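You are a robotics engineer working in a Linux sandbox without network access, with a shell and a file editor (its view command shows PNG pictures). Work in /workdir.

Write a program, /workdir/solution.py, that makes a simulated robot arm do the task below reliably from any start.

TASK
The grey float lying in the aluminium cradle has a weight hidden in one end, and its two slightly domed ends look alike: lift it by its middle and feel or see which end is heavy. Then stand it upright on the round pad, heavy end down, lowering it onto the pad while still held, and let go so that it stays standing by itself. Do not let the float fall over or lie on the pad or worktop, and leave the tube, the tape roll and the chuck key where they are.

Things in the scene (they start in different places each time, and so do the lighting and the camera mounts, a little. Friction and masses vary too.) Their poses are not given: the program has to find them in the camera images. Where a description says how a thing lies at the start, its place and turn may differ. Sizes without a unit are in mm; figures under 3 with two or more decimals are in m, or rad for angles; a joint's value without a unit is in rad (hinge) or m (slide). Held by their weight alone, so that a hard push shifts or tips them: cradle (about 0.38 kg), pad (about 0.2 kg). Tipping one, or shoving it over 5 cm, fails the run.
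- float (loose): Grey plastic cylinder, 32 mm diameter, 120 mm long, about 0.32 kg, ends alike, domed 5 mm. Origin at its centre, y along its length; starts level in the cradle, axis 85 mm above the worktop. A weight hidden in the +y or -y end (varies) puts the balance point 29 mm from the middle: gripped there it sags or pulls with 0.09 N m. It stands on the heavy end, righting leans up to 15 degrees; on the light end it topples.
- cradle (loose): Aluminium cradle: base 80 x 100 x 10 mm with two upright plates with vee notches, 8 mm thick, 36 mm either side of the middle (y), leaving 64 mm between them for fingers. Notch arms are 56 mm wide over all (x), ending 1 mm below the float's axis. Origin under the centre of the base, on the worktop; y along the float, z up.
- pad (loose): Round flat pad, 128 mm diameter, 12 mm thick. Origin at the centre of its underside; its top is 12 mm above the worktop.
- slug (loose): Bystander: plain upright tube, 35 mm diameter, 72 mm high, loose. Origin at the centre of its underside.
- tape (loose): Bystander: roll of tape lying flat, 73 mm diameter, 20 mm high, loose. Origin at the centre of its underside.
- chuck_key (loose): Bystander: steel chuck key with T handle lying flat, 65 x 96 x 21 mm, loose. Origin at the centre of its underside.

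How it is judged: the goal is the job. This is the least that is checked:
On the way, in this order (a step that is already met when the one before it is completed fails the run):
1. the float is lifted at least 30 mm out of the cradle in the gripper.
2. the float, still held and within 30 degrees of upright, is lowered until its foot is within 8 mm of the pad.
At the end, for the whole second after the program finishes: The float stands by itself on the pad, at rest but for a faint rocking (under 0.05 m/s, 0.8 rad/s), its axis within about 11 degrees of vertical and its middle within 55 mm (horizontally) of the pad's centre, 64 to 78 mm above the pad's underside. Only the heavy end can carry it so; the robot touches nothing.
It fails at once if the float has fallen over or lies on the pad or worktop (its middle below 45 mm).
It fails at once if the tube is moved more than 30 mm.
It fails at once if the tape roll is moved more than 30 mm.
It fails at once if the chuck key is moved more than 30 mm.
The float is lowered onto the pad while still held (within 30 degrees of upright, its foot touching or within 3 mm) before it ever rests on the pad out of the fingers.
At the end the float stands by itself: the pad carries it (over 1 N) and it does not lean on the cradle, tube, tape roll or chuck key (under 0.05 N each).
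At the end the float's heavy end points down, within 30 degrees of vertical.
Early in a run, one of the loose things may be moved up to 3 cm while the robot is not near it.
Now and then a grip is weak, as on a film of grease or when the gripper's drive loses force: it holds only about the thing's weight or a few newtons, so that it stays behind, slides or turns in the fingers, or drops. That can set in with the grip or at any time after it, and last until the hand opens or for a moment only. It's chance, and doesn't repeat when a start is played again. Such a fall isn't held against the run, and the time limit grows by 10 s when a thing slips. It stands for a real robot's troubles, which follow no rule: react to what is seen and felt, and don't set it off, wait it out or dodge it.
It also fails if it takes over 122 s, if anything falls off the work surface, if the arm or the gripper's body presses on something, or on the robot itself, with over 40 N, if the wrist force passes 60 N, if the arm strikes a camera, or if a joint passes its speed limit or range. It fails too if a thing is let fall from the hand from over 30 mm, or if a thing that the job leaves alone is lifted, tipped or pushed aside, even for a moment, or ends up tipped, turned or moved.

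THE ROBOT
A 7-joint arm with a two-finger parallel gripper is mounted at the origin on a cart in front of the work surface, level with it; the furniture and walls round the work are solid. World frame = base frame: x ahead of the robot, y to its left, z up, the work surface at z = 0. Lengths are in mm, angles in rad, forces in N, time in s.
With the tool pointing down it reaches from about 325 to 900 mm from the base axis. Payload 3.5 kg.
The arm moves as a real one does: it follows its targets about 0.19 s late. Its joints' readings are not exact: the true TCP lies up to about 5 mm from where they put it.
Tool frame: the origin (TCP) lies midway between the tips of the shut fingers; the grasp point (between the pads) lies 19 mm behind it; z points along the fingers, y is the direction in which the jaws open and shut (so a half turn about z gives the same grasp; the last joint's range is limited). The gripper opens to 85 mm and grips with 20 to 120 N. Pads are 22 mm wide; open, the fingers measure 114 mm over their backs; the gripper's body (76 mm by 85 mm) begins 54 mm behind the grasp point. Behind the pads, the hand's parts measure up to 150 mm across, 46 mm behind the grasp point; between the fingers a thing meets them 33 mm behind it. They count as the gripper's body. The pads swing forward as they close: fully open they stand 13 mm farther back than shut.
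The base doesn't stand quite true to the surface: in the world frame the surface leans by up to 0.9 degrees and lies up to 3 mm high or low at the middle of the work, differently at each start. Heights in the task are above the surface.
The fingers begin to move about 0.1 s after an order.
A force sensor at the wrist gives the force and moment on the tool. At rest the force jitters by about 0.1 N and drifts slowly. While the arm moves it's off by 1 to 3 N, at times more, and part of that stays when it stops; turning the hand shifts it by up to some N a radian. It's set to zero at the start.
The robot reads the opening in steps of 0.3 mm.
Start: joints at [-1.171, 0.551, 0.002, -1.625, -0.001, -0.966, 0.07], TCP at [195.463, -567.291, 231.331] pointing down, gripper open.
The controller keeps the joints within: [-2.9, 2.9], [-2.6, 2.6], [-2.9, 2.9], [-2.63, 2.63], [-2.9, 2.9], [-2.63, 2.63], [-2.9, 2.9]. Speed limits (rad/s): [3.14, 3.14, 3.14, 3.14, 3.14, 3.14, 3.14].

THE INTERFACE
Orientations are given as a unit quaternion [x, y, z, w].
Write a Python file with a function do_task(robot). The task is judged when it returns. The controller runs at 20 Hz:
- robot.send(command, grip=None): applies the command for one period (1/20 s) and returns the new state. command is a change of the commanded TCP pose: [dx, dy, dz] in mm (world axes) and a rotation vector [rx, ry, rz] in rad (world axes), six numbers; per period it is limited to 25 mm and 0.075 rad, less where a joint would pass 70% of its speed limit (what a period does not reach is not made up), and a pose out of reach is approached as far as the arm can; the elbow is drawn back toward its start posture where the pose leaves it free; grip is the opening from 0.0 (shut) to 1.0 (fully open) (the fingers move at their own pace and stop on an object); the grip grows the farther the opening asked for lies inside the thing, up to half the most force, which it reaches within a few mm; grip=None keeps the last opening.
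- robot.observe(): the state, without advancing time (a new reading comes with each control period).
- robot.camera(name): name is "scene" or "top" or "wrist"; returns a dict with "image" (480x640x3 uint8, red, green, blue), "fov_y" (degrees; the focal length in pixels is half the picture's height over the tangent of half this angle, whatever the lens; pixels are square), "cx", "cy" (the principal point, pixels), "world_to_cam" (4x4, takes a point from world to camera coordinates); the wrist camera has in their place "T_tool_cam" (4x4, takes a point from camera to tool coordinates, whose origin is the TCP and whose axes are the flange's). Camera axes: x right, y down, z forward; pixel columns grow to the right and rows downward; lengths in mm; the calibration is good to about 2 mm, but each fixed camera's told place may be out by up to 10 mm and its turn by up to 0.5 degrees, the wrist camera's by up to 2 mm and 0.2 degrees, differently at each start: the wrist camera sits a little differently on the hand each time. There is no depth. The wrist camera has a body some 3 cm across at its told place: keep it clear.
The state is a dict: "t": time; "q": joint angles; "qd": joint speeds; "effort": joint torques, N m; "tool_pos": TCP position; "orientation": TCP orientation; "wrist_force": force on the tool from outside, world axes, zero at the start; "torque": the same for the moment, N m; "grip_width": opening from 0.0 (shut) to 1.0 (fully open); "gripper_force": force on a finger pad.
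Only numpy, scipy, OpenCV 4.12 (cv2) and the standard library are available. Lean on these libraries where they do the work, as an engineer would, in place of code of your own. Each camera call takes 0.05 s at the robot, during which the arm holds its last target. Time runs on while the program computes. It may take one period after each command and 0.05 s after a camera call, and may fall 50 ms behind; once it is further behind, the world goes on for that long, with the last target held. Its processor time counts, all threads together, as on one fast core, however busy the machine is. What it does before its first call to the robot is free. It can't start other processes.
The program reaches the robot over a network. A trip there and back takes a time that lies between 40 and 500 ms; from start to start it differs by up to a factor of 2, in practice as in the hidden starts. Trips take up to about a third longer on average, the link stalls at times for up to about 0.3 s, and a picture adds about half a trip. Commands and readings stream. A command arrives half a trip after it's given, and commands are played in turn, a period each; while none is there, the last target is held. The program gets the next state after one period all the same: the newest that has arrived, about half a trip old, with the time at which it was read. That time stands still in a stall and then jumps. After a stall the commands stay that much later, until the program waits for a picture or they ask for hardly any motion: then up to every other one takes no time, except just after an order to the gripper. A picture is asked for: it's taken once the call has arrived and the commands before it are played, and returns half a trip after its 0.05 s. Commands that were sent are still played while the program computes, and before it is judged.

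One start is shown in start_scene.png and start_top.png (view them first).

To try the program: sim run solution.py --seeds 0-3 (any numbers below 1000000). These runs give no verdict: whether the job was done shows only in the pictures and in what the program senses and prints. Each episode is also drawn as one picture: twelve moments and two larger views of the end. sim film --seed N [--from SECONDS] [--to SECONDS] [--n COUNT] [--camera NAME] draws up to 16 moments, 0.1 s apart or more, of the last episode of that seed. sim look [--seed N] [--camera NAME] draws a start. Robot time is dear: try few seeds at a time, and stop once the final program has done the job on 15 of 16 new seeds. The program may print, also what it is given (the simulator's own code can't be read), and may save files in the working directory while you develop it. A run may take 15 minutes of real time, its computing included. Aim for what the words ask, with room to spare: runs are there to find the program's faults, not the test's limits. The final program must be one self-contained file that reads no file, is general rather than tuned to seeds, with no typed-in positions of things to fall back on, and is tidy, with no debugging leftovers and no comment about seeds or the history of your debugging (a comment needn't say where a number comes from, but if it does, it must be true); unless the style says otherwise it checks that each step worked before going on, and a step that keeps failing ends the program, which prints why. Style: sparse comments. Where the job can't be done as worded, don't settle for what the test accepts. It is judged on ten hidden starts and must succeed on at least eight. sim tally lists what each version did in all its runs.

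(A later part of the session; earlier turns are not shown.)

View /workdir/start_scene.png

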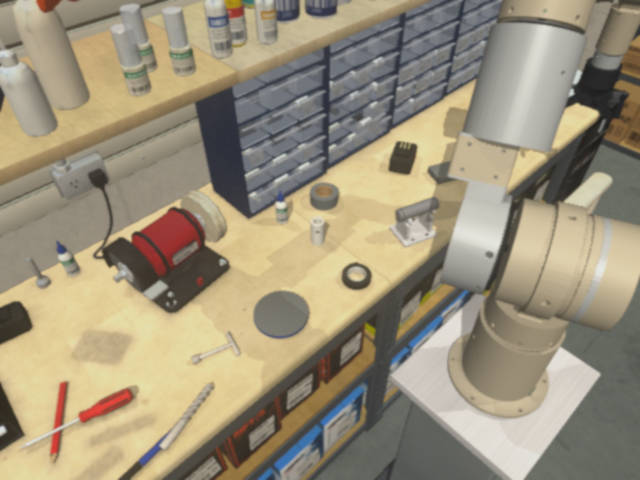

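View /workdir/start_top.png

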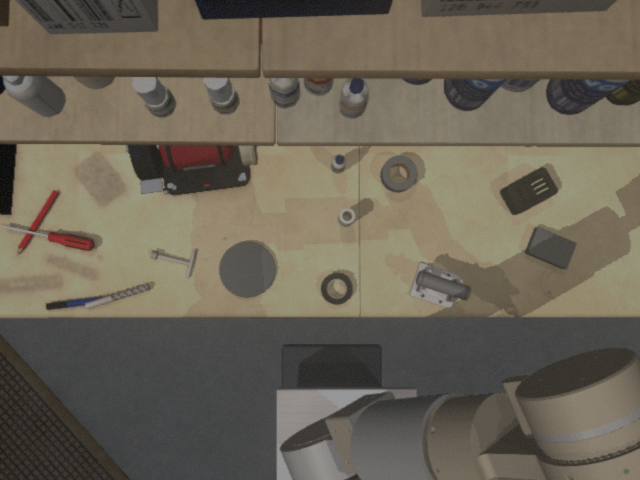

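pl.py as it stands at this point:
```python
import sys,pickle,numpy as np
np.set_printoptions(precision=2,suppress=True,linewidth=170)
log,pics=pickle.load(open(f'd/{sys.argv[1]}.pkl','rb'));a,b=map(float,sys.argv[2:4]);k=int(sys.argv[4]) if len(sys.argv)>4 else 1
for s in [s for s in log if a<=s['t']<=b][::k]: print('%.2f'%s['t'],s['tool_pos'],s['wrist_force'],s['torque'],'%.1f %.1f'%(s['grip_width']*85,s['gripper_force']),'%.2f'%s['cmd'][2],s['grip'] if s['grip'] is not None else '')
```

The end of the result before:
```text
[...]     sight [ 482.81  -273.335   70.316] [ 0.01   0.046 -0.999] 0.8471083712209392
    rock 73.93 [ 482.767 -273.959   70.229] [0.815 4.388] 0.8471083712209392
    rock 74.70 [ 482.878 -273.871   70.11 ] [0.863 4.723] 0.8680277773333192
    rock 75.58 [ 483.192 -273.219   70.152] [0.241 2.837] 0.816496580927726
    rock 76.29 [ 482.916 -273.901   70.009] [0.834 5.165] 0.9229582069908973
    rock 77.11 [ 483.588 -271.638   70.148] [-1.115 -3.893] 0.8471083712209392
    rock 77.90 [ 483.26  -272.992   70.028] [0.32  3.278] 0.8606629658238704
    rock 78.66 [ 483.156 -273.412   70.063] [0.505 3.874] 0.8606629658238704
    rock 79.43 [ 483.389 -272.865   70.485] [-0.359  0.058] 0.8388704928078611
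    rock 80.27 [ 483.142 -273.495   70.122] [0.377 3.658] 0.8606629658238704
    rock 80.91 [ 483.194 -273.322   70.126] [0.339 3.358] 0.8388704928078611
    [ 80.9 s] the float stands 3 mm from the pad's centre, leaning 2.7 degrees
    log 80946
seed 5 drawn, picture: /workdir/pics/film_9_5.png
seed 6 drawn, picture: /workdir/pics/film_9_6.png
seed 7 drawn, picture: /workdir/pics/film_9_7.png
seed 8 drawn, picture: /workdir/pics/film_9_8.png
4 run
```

```bash
cd /workdir; cat > rk.py <<'E'
import sys,pickle,cv2,numpy as np
rows=[]
for tag in sys.argv[1:]:
    log,pics=pickle.load(open(f'd/{tag}.pkl','rb'))
    rows.append(np.hstack([cv2.convertScaleAbs(c['image'][130:420,260:410,::-1],alpha=1.8) for n,c,s in pics[-11:]]))
im=np.vstack(rows);cv2.imwrite('m1.png',cv2.resize(im,None,fx=1.2,fy=1.2))
E
python3 rk.py 88049 57227 61538 80946; sim film --seed 6 --from 55.6 --to 57.2 --n 16 --camera wrist
```

View /workdir/m1.png

```text
picture: /workdir/pics/part_2_6.png
```

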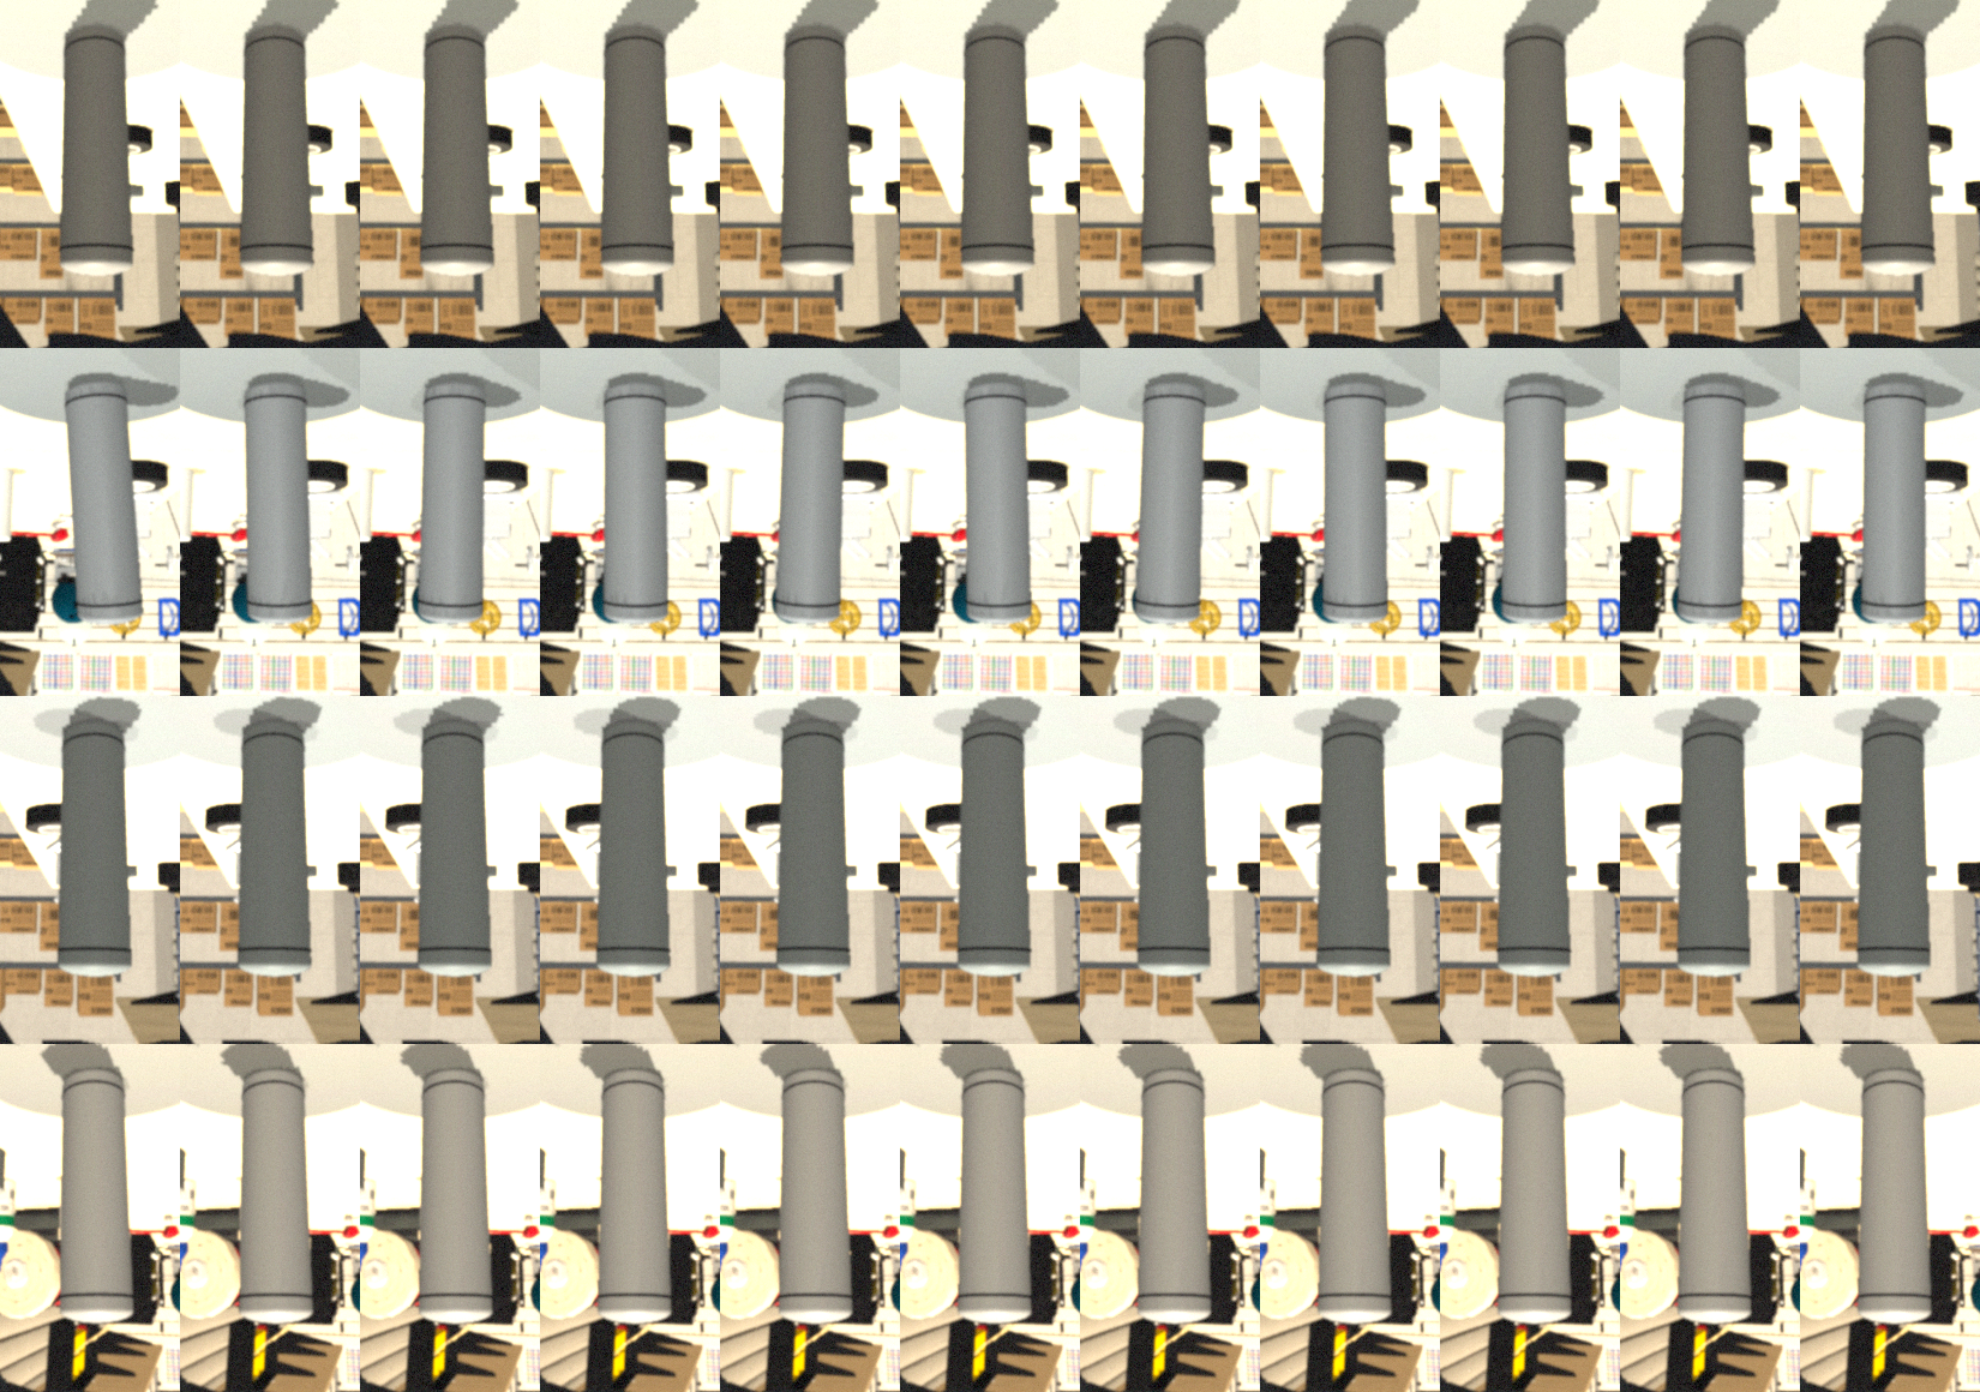

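```bash
cd /workdir; python3 pl.py 57227 41.5 47 2; sim film --seed 6 --from 44.3 --to 45.9 --n 16 --camera wrist
```

View /workdir/pics/part_3_6.png

```text
41.51 [ 446.   -184.67   67.  ] [ 0.33 -0.21 -2.24] [-1.16 -0.    0.03] 30.1 59.6 -0.12 
41.60 [ 446.   -184.65   66.79] [ 0.39 -0.13 -2.3 ] [-1.17 -0.    0.02] 30.1 59.6 -0.12 
41.70 [ 445.97 -184.65   66.56] [ 0.45 -0.16 -2.08] [-1.16  0.01  0.01] 30.1 59.6 -0.12 
41.81 [ 445.97 -184.62   66.33] [ 0.48 -0.   -2.1 ] [-1.15 -0.01  0.01] 30.1 59.6 -0.12 
41.88 [ 445.96 -184.61   66.18] [ 0.47 -0.01 -2.1 ] [-1.16  0.    0.02] 30.1 59.6 -0.12 
41.98 [ 445.95 -184.61   65.96] [ 0.31 -0.12 -2.11] [-1.17 -0.01  0.01] 30.1 59.6 -0.12 
42.06 [ 445.92 -184.59   65.78] [ 0.44 -0.17 -2.19] [-1.14  0.02  0.01] 30.1 59.6 -0.12 
42.16 [ 445.9  -184.57   65.53] [ 0.46  0.05 -2.12] [-1.14  0.02  0.01] 30.1 59.6 -0.12 
42.32 [ 445.89 -184.48   65.32] [ 0.45 -0.44 -0.57] [-0.96 -0.   -0.  ] 30.1 59.6 -0.12 
42.36 [ 445.9  -184.48   65.29] [ 0.39 -0.6   0.02] [-0.87  0.02  0.02] 30.1 59.6 0.00 
42.39 [ 445.91 -184.49   65.27] [ 0.44 -0.52  0.43] [-0.81  0.03  0.02] 30.1 59.6 0.00 
42.49 [ 445.93 -184.45   65.22] [ 0.12 -0.9   1.95] [-0.57  0.05  0.04] 30.1 59.7 0.00 
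42.70 [ 445.92 -184.37   65.11] [ 0.23 -1.27  6.3 ] [0.05 0.06 0.07] 30.1 59.9 0.00 
42.80 [ 445.92 -184.32   65.07] [ 0.08 -1.61  8.03] [0.27 0.08 0.07] 30.1 60.0 0.00 
42.92 [ 445.92 -184.32   65.07] [-0.17 -1.69  8.13] [0.28 0.09 0.1 ] 30.1 60.1 0.00 
43.74 [ 445.97 -184.43   65.11] [-0.39 -1.17  6.42] [0.08 0.16 0.16] 30.1 60.2 0.00 0.85
43.83 [ 445.96 -184.43   65.11] [-0.51 -1.1   6.34] [0.07 0.15 0.16] 30.1 60.2 0.00 
43.92 [ 445.98 -184.43   65.11] [-0.34 -1.09  6.49] [0.09 0.17 0.16] 30.1 60.2 0.00 
44.08 [ 445.98 -184.43   65.12] [-0.32 -1.28  6.2 ] [0.1  0.15 0.16] 30.1 60.2 0.00 
44.17 [ 445.98 -184.43   65.1 ] [-0.53 -1.08  6.2 ] [0.09 0.16 0.16] 30.1 60.2 0.00 
44.27 [ 446.   -184.46   64.99] [ 0.05 -0.42  4.26] [-0.07  0.14  0.12] 31.8 6.2 0.00 
44.34 [ 446.44 -184.76   64.02] [0.55 0.06 0.91] [-0.65  0.   -0.02] 42.1 0.0 0.00 
44.47 [ 446.37 -184.93   64.23] [0.37 0.14 0.86] [-0.63  0.03 -0.  ] 60.5 0.0 0.00 
44.57 [ 446.37 -184.87   64.4 ] [ 0.38 -0.06  0.94] [-0.64  0.   -0.01] 71.9 0.0 0.00 
44.67 [ 446.32 -184.89   64.52] [ 0.52 -0.17  0.84] [-0.63 -0.    0.01] 72.2 0.0 0.00 
44.77 [ 446.4  -184.77   64.62] [0.72 0.   0.97] [-0.63  0.01  0.  ] 72.2 0.0 0.02 
44.86 [ 446.38 -184.75   64.66] [ 0.6  -0.05  0.91] [-0.63  0.01 -0.01] 72.2 0.0 0.30 
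44.98 [ 446.27 -184.87   64.65] [ 0.52 -0.19  0.92] [-0.64  0.02  0.01] 72.2 0.0 0.93 
45.08 [ 446.22 -184.84   64.72] [ 0.68 -0.03  0.95] [-0.64  0.01 -0.01] 72.2 0.0 1.65 
45.14 [ 446.16 -184.81   64.78] [0.56 0.13 0.96] [-0.63  0.01 -0.  ] 72.2 0.0 2.11 
45.24 [ 446.13 -184.79   64.83] [ 0.64 -0.08  0.93] [-0.62  0.02  0.  ] 72.2 0.0 2.23 
45.31 [ 446.11 -184.77   64.86] [ 0.55 -0.04  0.93] [-0.62  0.01  0.01] 72.2 0.0 2.23 
45.48 [ 445.54 -184.9    65.46] [0.5  0.38 0.68] [-0.63  0.02  0.  ] 72.2 0.0 2.23 
45.57 [ 445.6 -186.8   66.6] [0.5  0.41 0.65] [-0.62  0.01  0.  ] 72.2 0.0 2.23 
45.66 [ 445.81 -190.77   68.74] [0.48 0.64 0.51] [-0.65  0.    0.  ] 72.2 0.0 2.21 
45.78 [ 445.97 -198.58   73.05] [0.03 0.15 1.52] [-0.65 -0.    0.  ] 72.2 0.0 1.93 
45.88 [ 446.04 -205.88   77.14] [ 0.72 -0.02  1.15] [-0.63  0.01  0.01] 72.2 0.0 1.30 
45.95 [ 446.07 -210.79   79.89] [0.53 0.12 0.88] [-0.64  0.02 -0.01] 72.2 0.0 0.58 
46.07 [ 446.09 -219.08   84.77] [0.33 0.37 0.57] [-0.62  0.01 -0.01] 72.2 0.0 0.12 
46.17 [ 446.   -225.08   88.13] [ 0.57 -0.03  0.88] [-0.63  0.01  0.  ] 72.2 0.0 0.00 
46.23 [ 445.97 -228.53   90.54] [ 0.92 -0.18  0.51] [-0.62 -0.   -0.01] 72.2 0.0 0.00 
46.33 [ 446.12 -235.47   94.49] [ 0.19 -0.18  0.71] [-0.63  0.01 -0.  ] 72.2 0.0 0.00 
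46.37 [ 446.1  -237.96   95.81] [ 0.3  -0.26  0.91] [-0.65  0.01 -0.01] 72.2 0.0 0.00 
46.45 [ 446.1  -243.67   98.91] [ 0.62 -0.63  1.54] [-0.65  0.01  0.01] 72.2 0.0 0.00 
46.63 [ 446.06 -251.36  103.41] [ 0.32 -0.22  0.95] [-0.63 -0.   -0.01] 72.2 0.0 0.00 
46.77 [ 446.02 -253.01  104.6 ] [ 0.44 -0.12  0.71] [-0.63 -0.   -0.  ] 72.2 0.0 0.00 
picture: /workdir/pics/part_3_6.png
```

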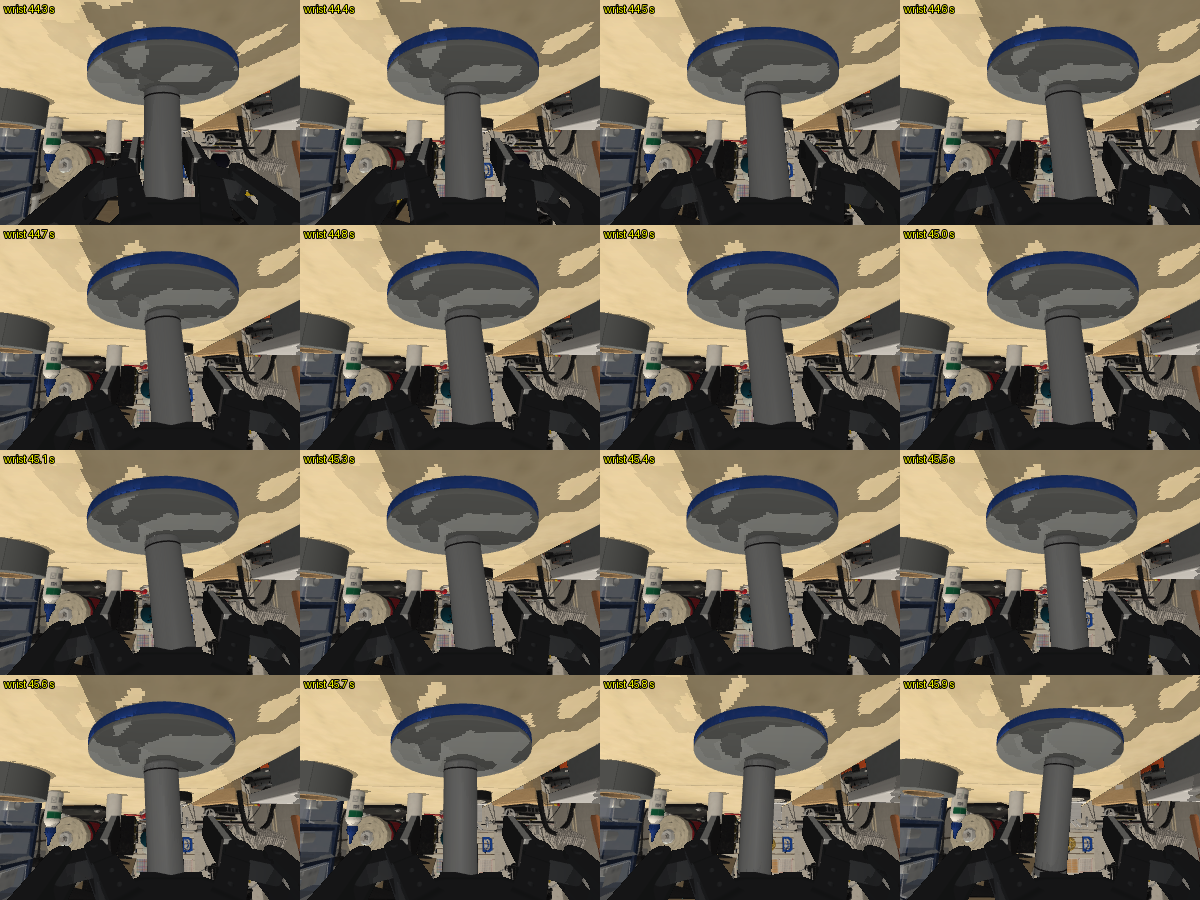

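```bash
cd /workdir; cat > t7.py <<'E'
import pickle,cv2,numpy as np
log,pics=pickle.load(open('d/88049.pkl','rb'));print([(i,n,round(s['t'],1)) for i,(n,c,s) in enumerate(pics)])
cv2.imwrite('m1.png',np.hstack([cv2.resize(pics[k][1]['image'][140:430,270:430,::-1],None,fx=2,fy=2,interpolation=cv2.INTER_CUBIC) for k in (3,4,7,8,9,10)]))
E
python3 t7.py; python3 pl.py 80946 31.5 39 4
```

View /workdir/m1.png

```text
[(0, 'top', 0.5), (1, 'wrist', 5.0), (2, 'wrist', 7.6), (3, 'wrist', 10.7), (4, 'wrist', 14.4), (5, 'top', 20.1), (6, 'wrist', 23.0), (7, 'wrist', 26.4), (8, 'wrist', 30.0), (9, 'wrist', 38.3), (10, 'wrist', 45.1), (11, 'wrist', 49.0), (12, 'wrist', 49.6), (13, 'wrist', 50.4), (14, 'wrist', 51.1), (15, 'wrist', 51.9), (16, 'wrist', 52.6), (17, 'wrist', 53.5), (18, 'wrist', 54.0), (19, 'wrist', 54.8), (20, 'wrist', 55.7), (21, 'wrist', 56.3)]
32.07 [380.96 247.52  69.02] [2.12 2.08 0.26] [-0.34 -0.13  0.03] 72.2 0.0 0.00 
32.29 [380.97 247.49  69.04] [2.18 2.06 0.31] [-0.36 -0.12  0.02] 72.2 0.0 0.00 
32.50 [380.97 247.48  69.04] [2.2  2.06 0.33] [-0.34 -0.13  0.02] 72.2 0.0 0.00 0.0
32.67 [380.95 247.48  69.05] [2.12 2.32 0.47] [-0.34 -0.12  0.02] 72.2 0.0 0.00 
32.88 [380.95 247.51  69.04] [2.15 2.09 0.19] [-0.36 -0.12  0.01] 72.2 0.0 0.00 
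33.12 [380.98 247.51  69.04] [2.14 2.19 0.26] [-0.36 -0.13  0.04] 66.6 0.0 0.00 
33.32 [380.93 247.53  69.03] [2.15 2.1  0.19] [-0.35 -0.14  0.01] 36.8 0.0 0.00 
33.52 [381.28 247.57  69.13] [2.99 2.01 2.24] [-0.19 -0.23 -0.05] 30.4 59.2 0.00 
33.68 [381.25 247.59  69.02] [3.32 2.77 0.69] [-0.22 -0.31 -0.12] 31.2 21.0 0.80 
33.87 [381.25 247.59  69.02] [3.71 3.1  0.39] [-0.19 -0.38 -0.18] 31.2 20.7 1.79 
34.12 [381.03 247.49  69.01] [3.58 2.62 0.57] [-0.23 -0.36 -0.14] 31.2 20.7 0.44 
34.30 [380.66 247.38  69.27] [ 3.46  2.65 -0.73] [-0.38 -0.35 -0.14] 31.2 20.6 0.00 
34.50 [380.18 247.56  73.48] [ 2.6   3.03 -0.69] [-0.34 -0.21 -0.04] 31.2 19.9 0.00 
34.68 [380.33 247.75  79.  ] [ 1.23  2.88 -0.87] [-0.39 -0.03  0.11] 31.2 18.5 0.00 
34.90 [380.54 247.41  80.7 ] [ 1.    2.7  -1.31] [-0.39  0.01  0.12] 31.2 17.7 0.00 
35.85 [381.09 247.42  81.04] [ 1.57  1.57 -0.25] [-0.51 -0.02  0.13] 31.2 20.5 0.00 
36.03 [381.06 247.44  81.03] [ 1.56  1.56 -0.16] [-0.52 -0.04  0.12] 31.2 20.5 0.00 
36.25 [381.04 247.48  81.04] [ 1.69  1.45 -0.29] [-0.53 -0.04  0.11] 31.2 20.6 -0.70 
36.48 [381.03 247.5   81.03] [ 1.72  1.59 -0.43] [-0.5  -0.07  0.09] 31.2 20.6 -0.05 
36.67 [380.91 247.89  81.15] [ 2.01  1.59 -0.47] [-0.52 -0.14  0.04] 31.2 20.5 0.00 
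36.81 [380.78 248.75  81.27] [ 1.86  2.33 -0.27] [-0.51 -0.11  0.06] 30.9 20.5 0.00 
37.06 [381.35 245.6   76.86] [2.68 2.18 1.38] [-0.31 -0.2  -0.02] 30.9 21.9 0.00 
37.27 [380.99 247.35  78.28] [ 2.22  1.37 -0.32] [-0.63 -0.2   0.03] 30.9 21.4 0.00 
37.46 [380.89 247.67  78.61] [ 2.01  2.85 -0.58] [-0.39 -0.17  0.02] 30.9 21.2 0.00 
37.58 [380.93 247.4   78.41] [ 2.2   2.67 -0.34] [-0.41 -0.18 -0.03] 30.9 21.0 -0.12 
37.88 [380.98 247.12  78.21] [ 2.24  2.61 -0.27] [-0.37 -0.21 -0.06] 30.9 20.9 -0.12 
38.06 [380.98 247.08  78.17] [ 2.31  2.98 -0.21] [-0.37 -0.23 -0.06] 30.9 20.9 -0.12 
38.27 [380.98 246.96  78.05] [2.64 2.3  0.51] [-0.36 -0.22 -0.07] 30.9 20.9 -0.12 
38.50 [380.98 246.96  77.67] [2.74 1.71 2.36] [-0.24 -0.17 -0.05] 30.9 21.4 0.00 
38.67 [380.97 246.97  77.22] [2.79 1.47 2.55] [-0.27 -0.2  -0.06] 30.9 21.8 0.00 
38.89 [380.97 247.    76.71] [2.93 1.41 2.39] [-0.26 -0.19 -0.06] 30.9 22.3 0.00
```

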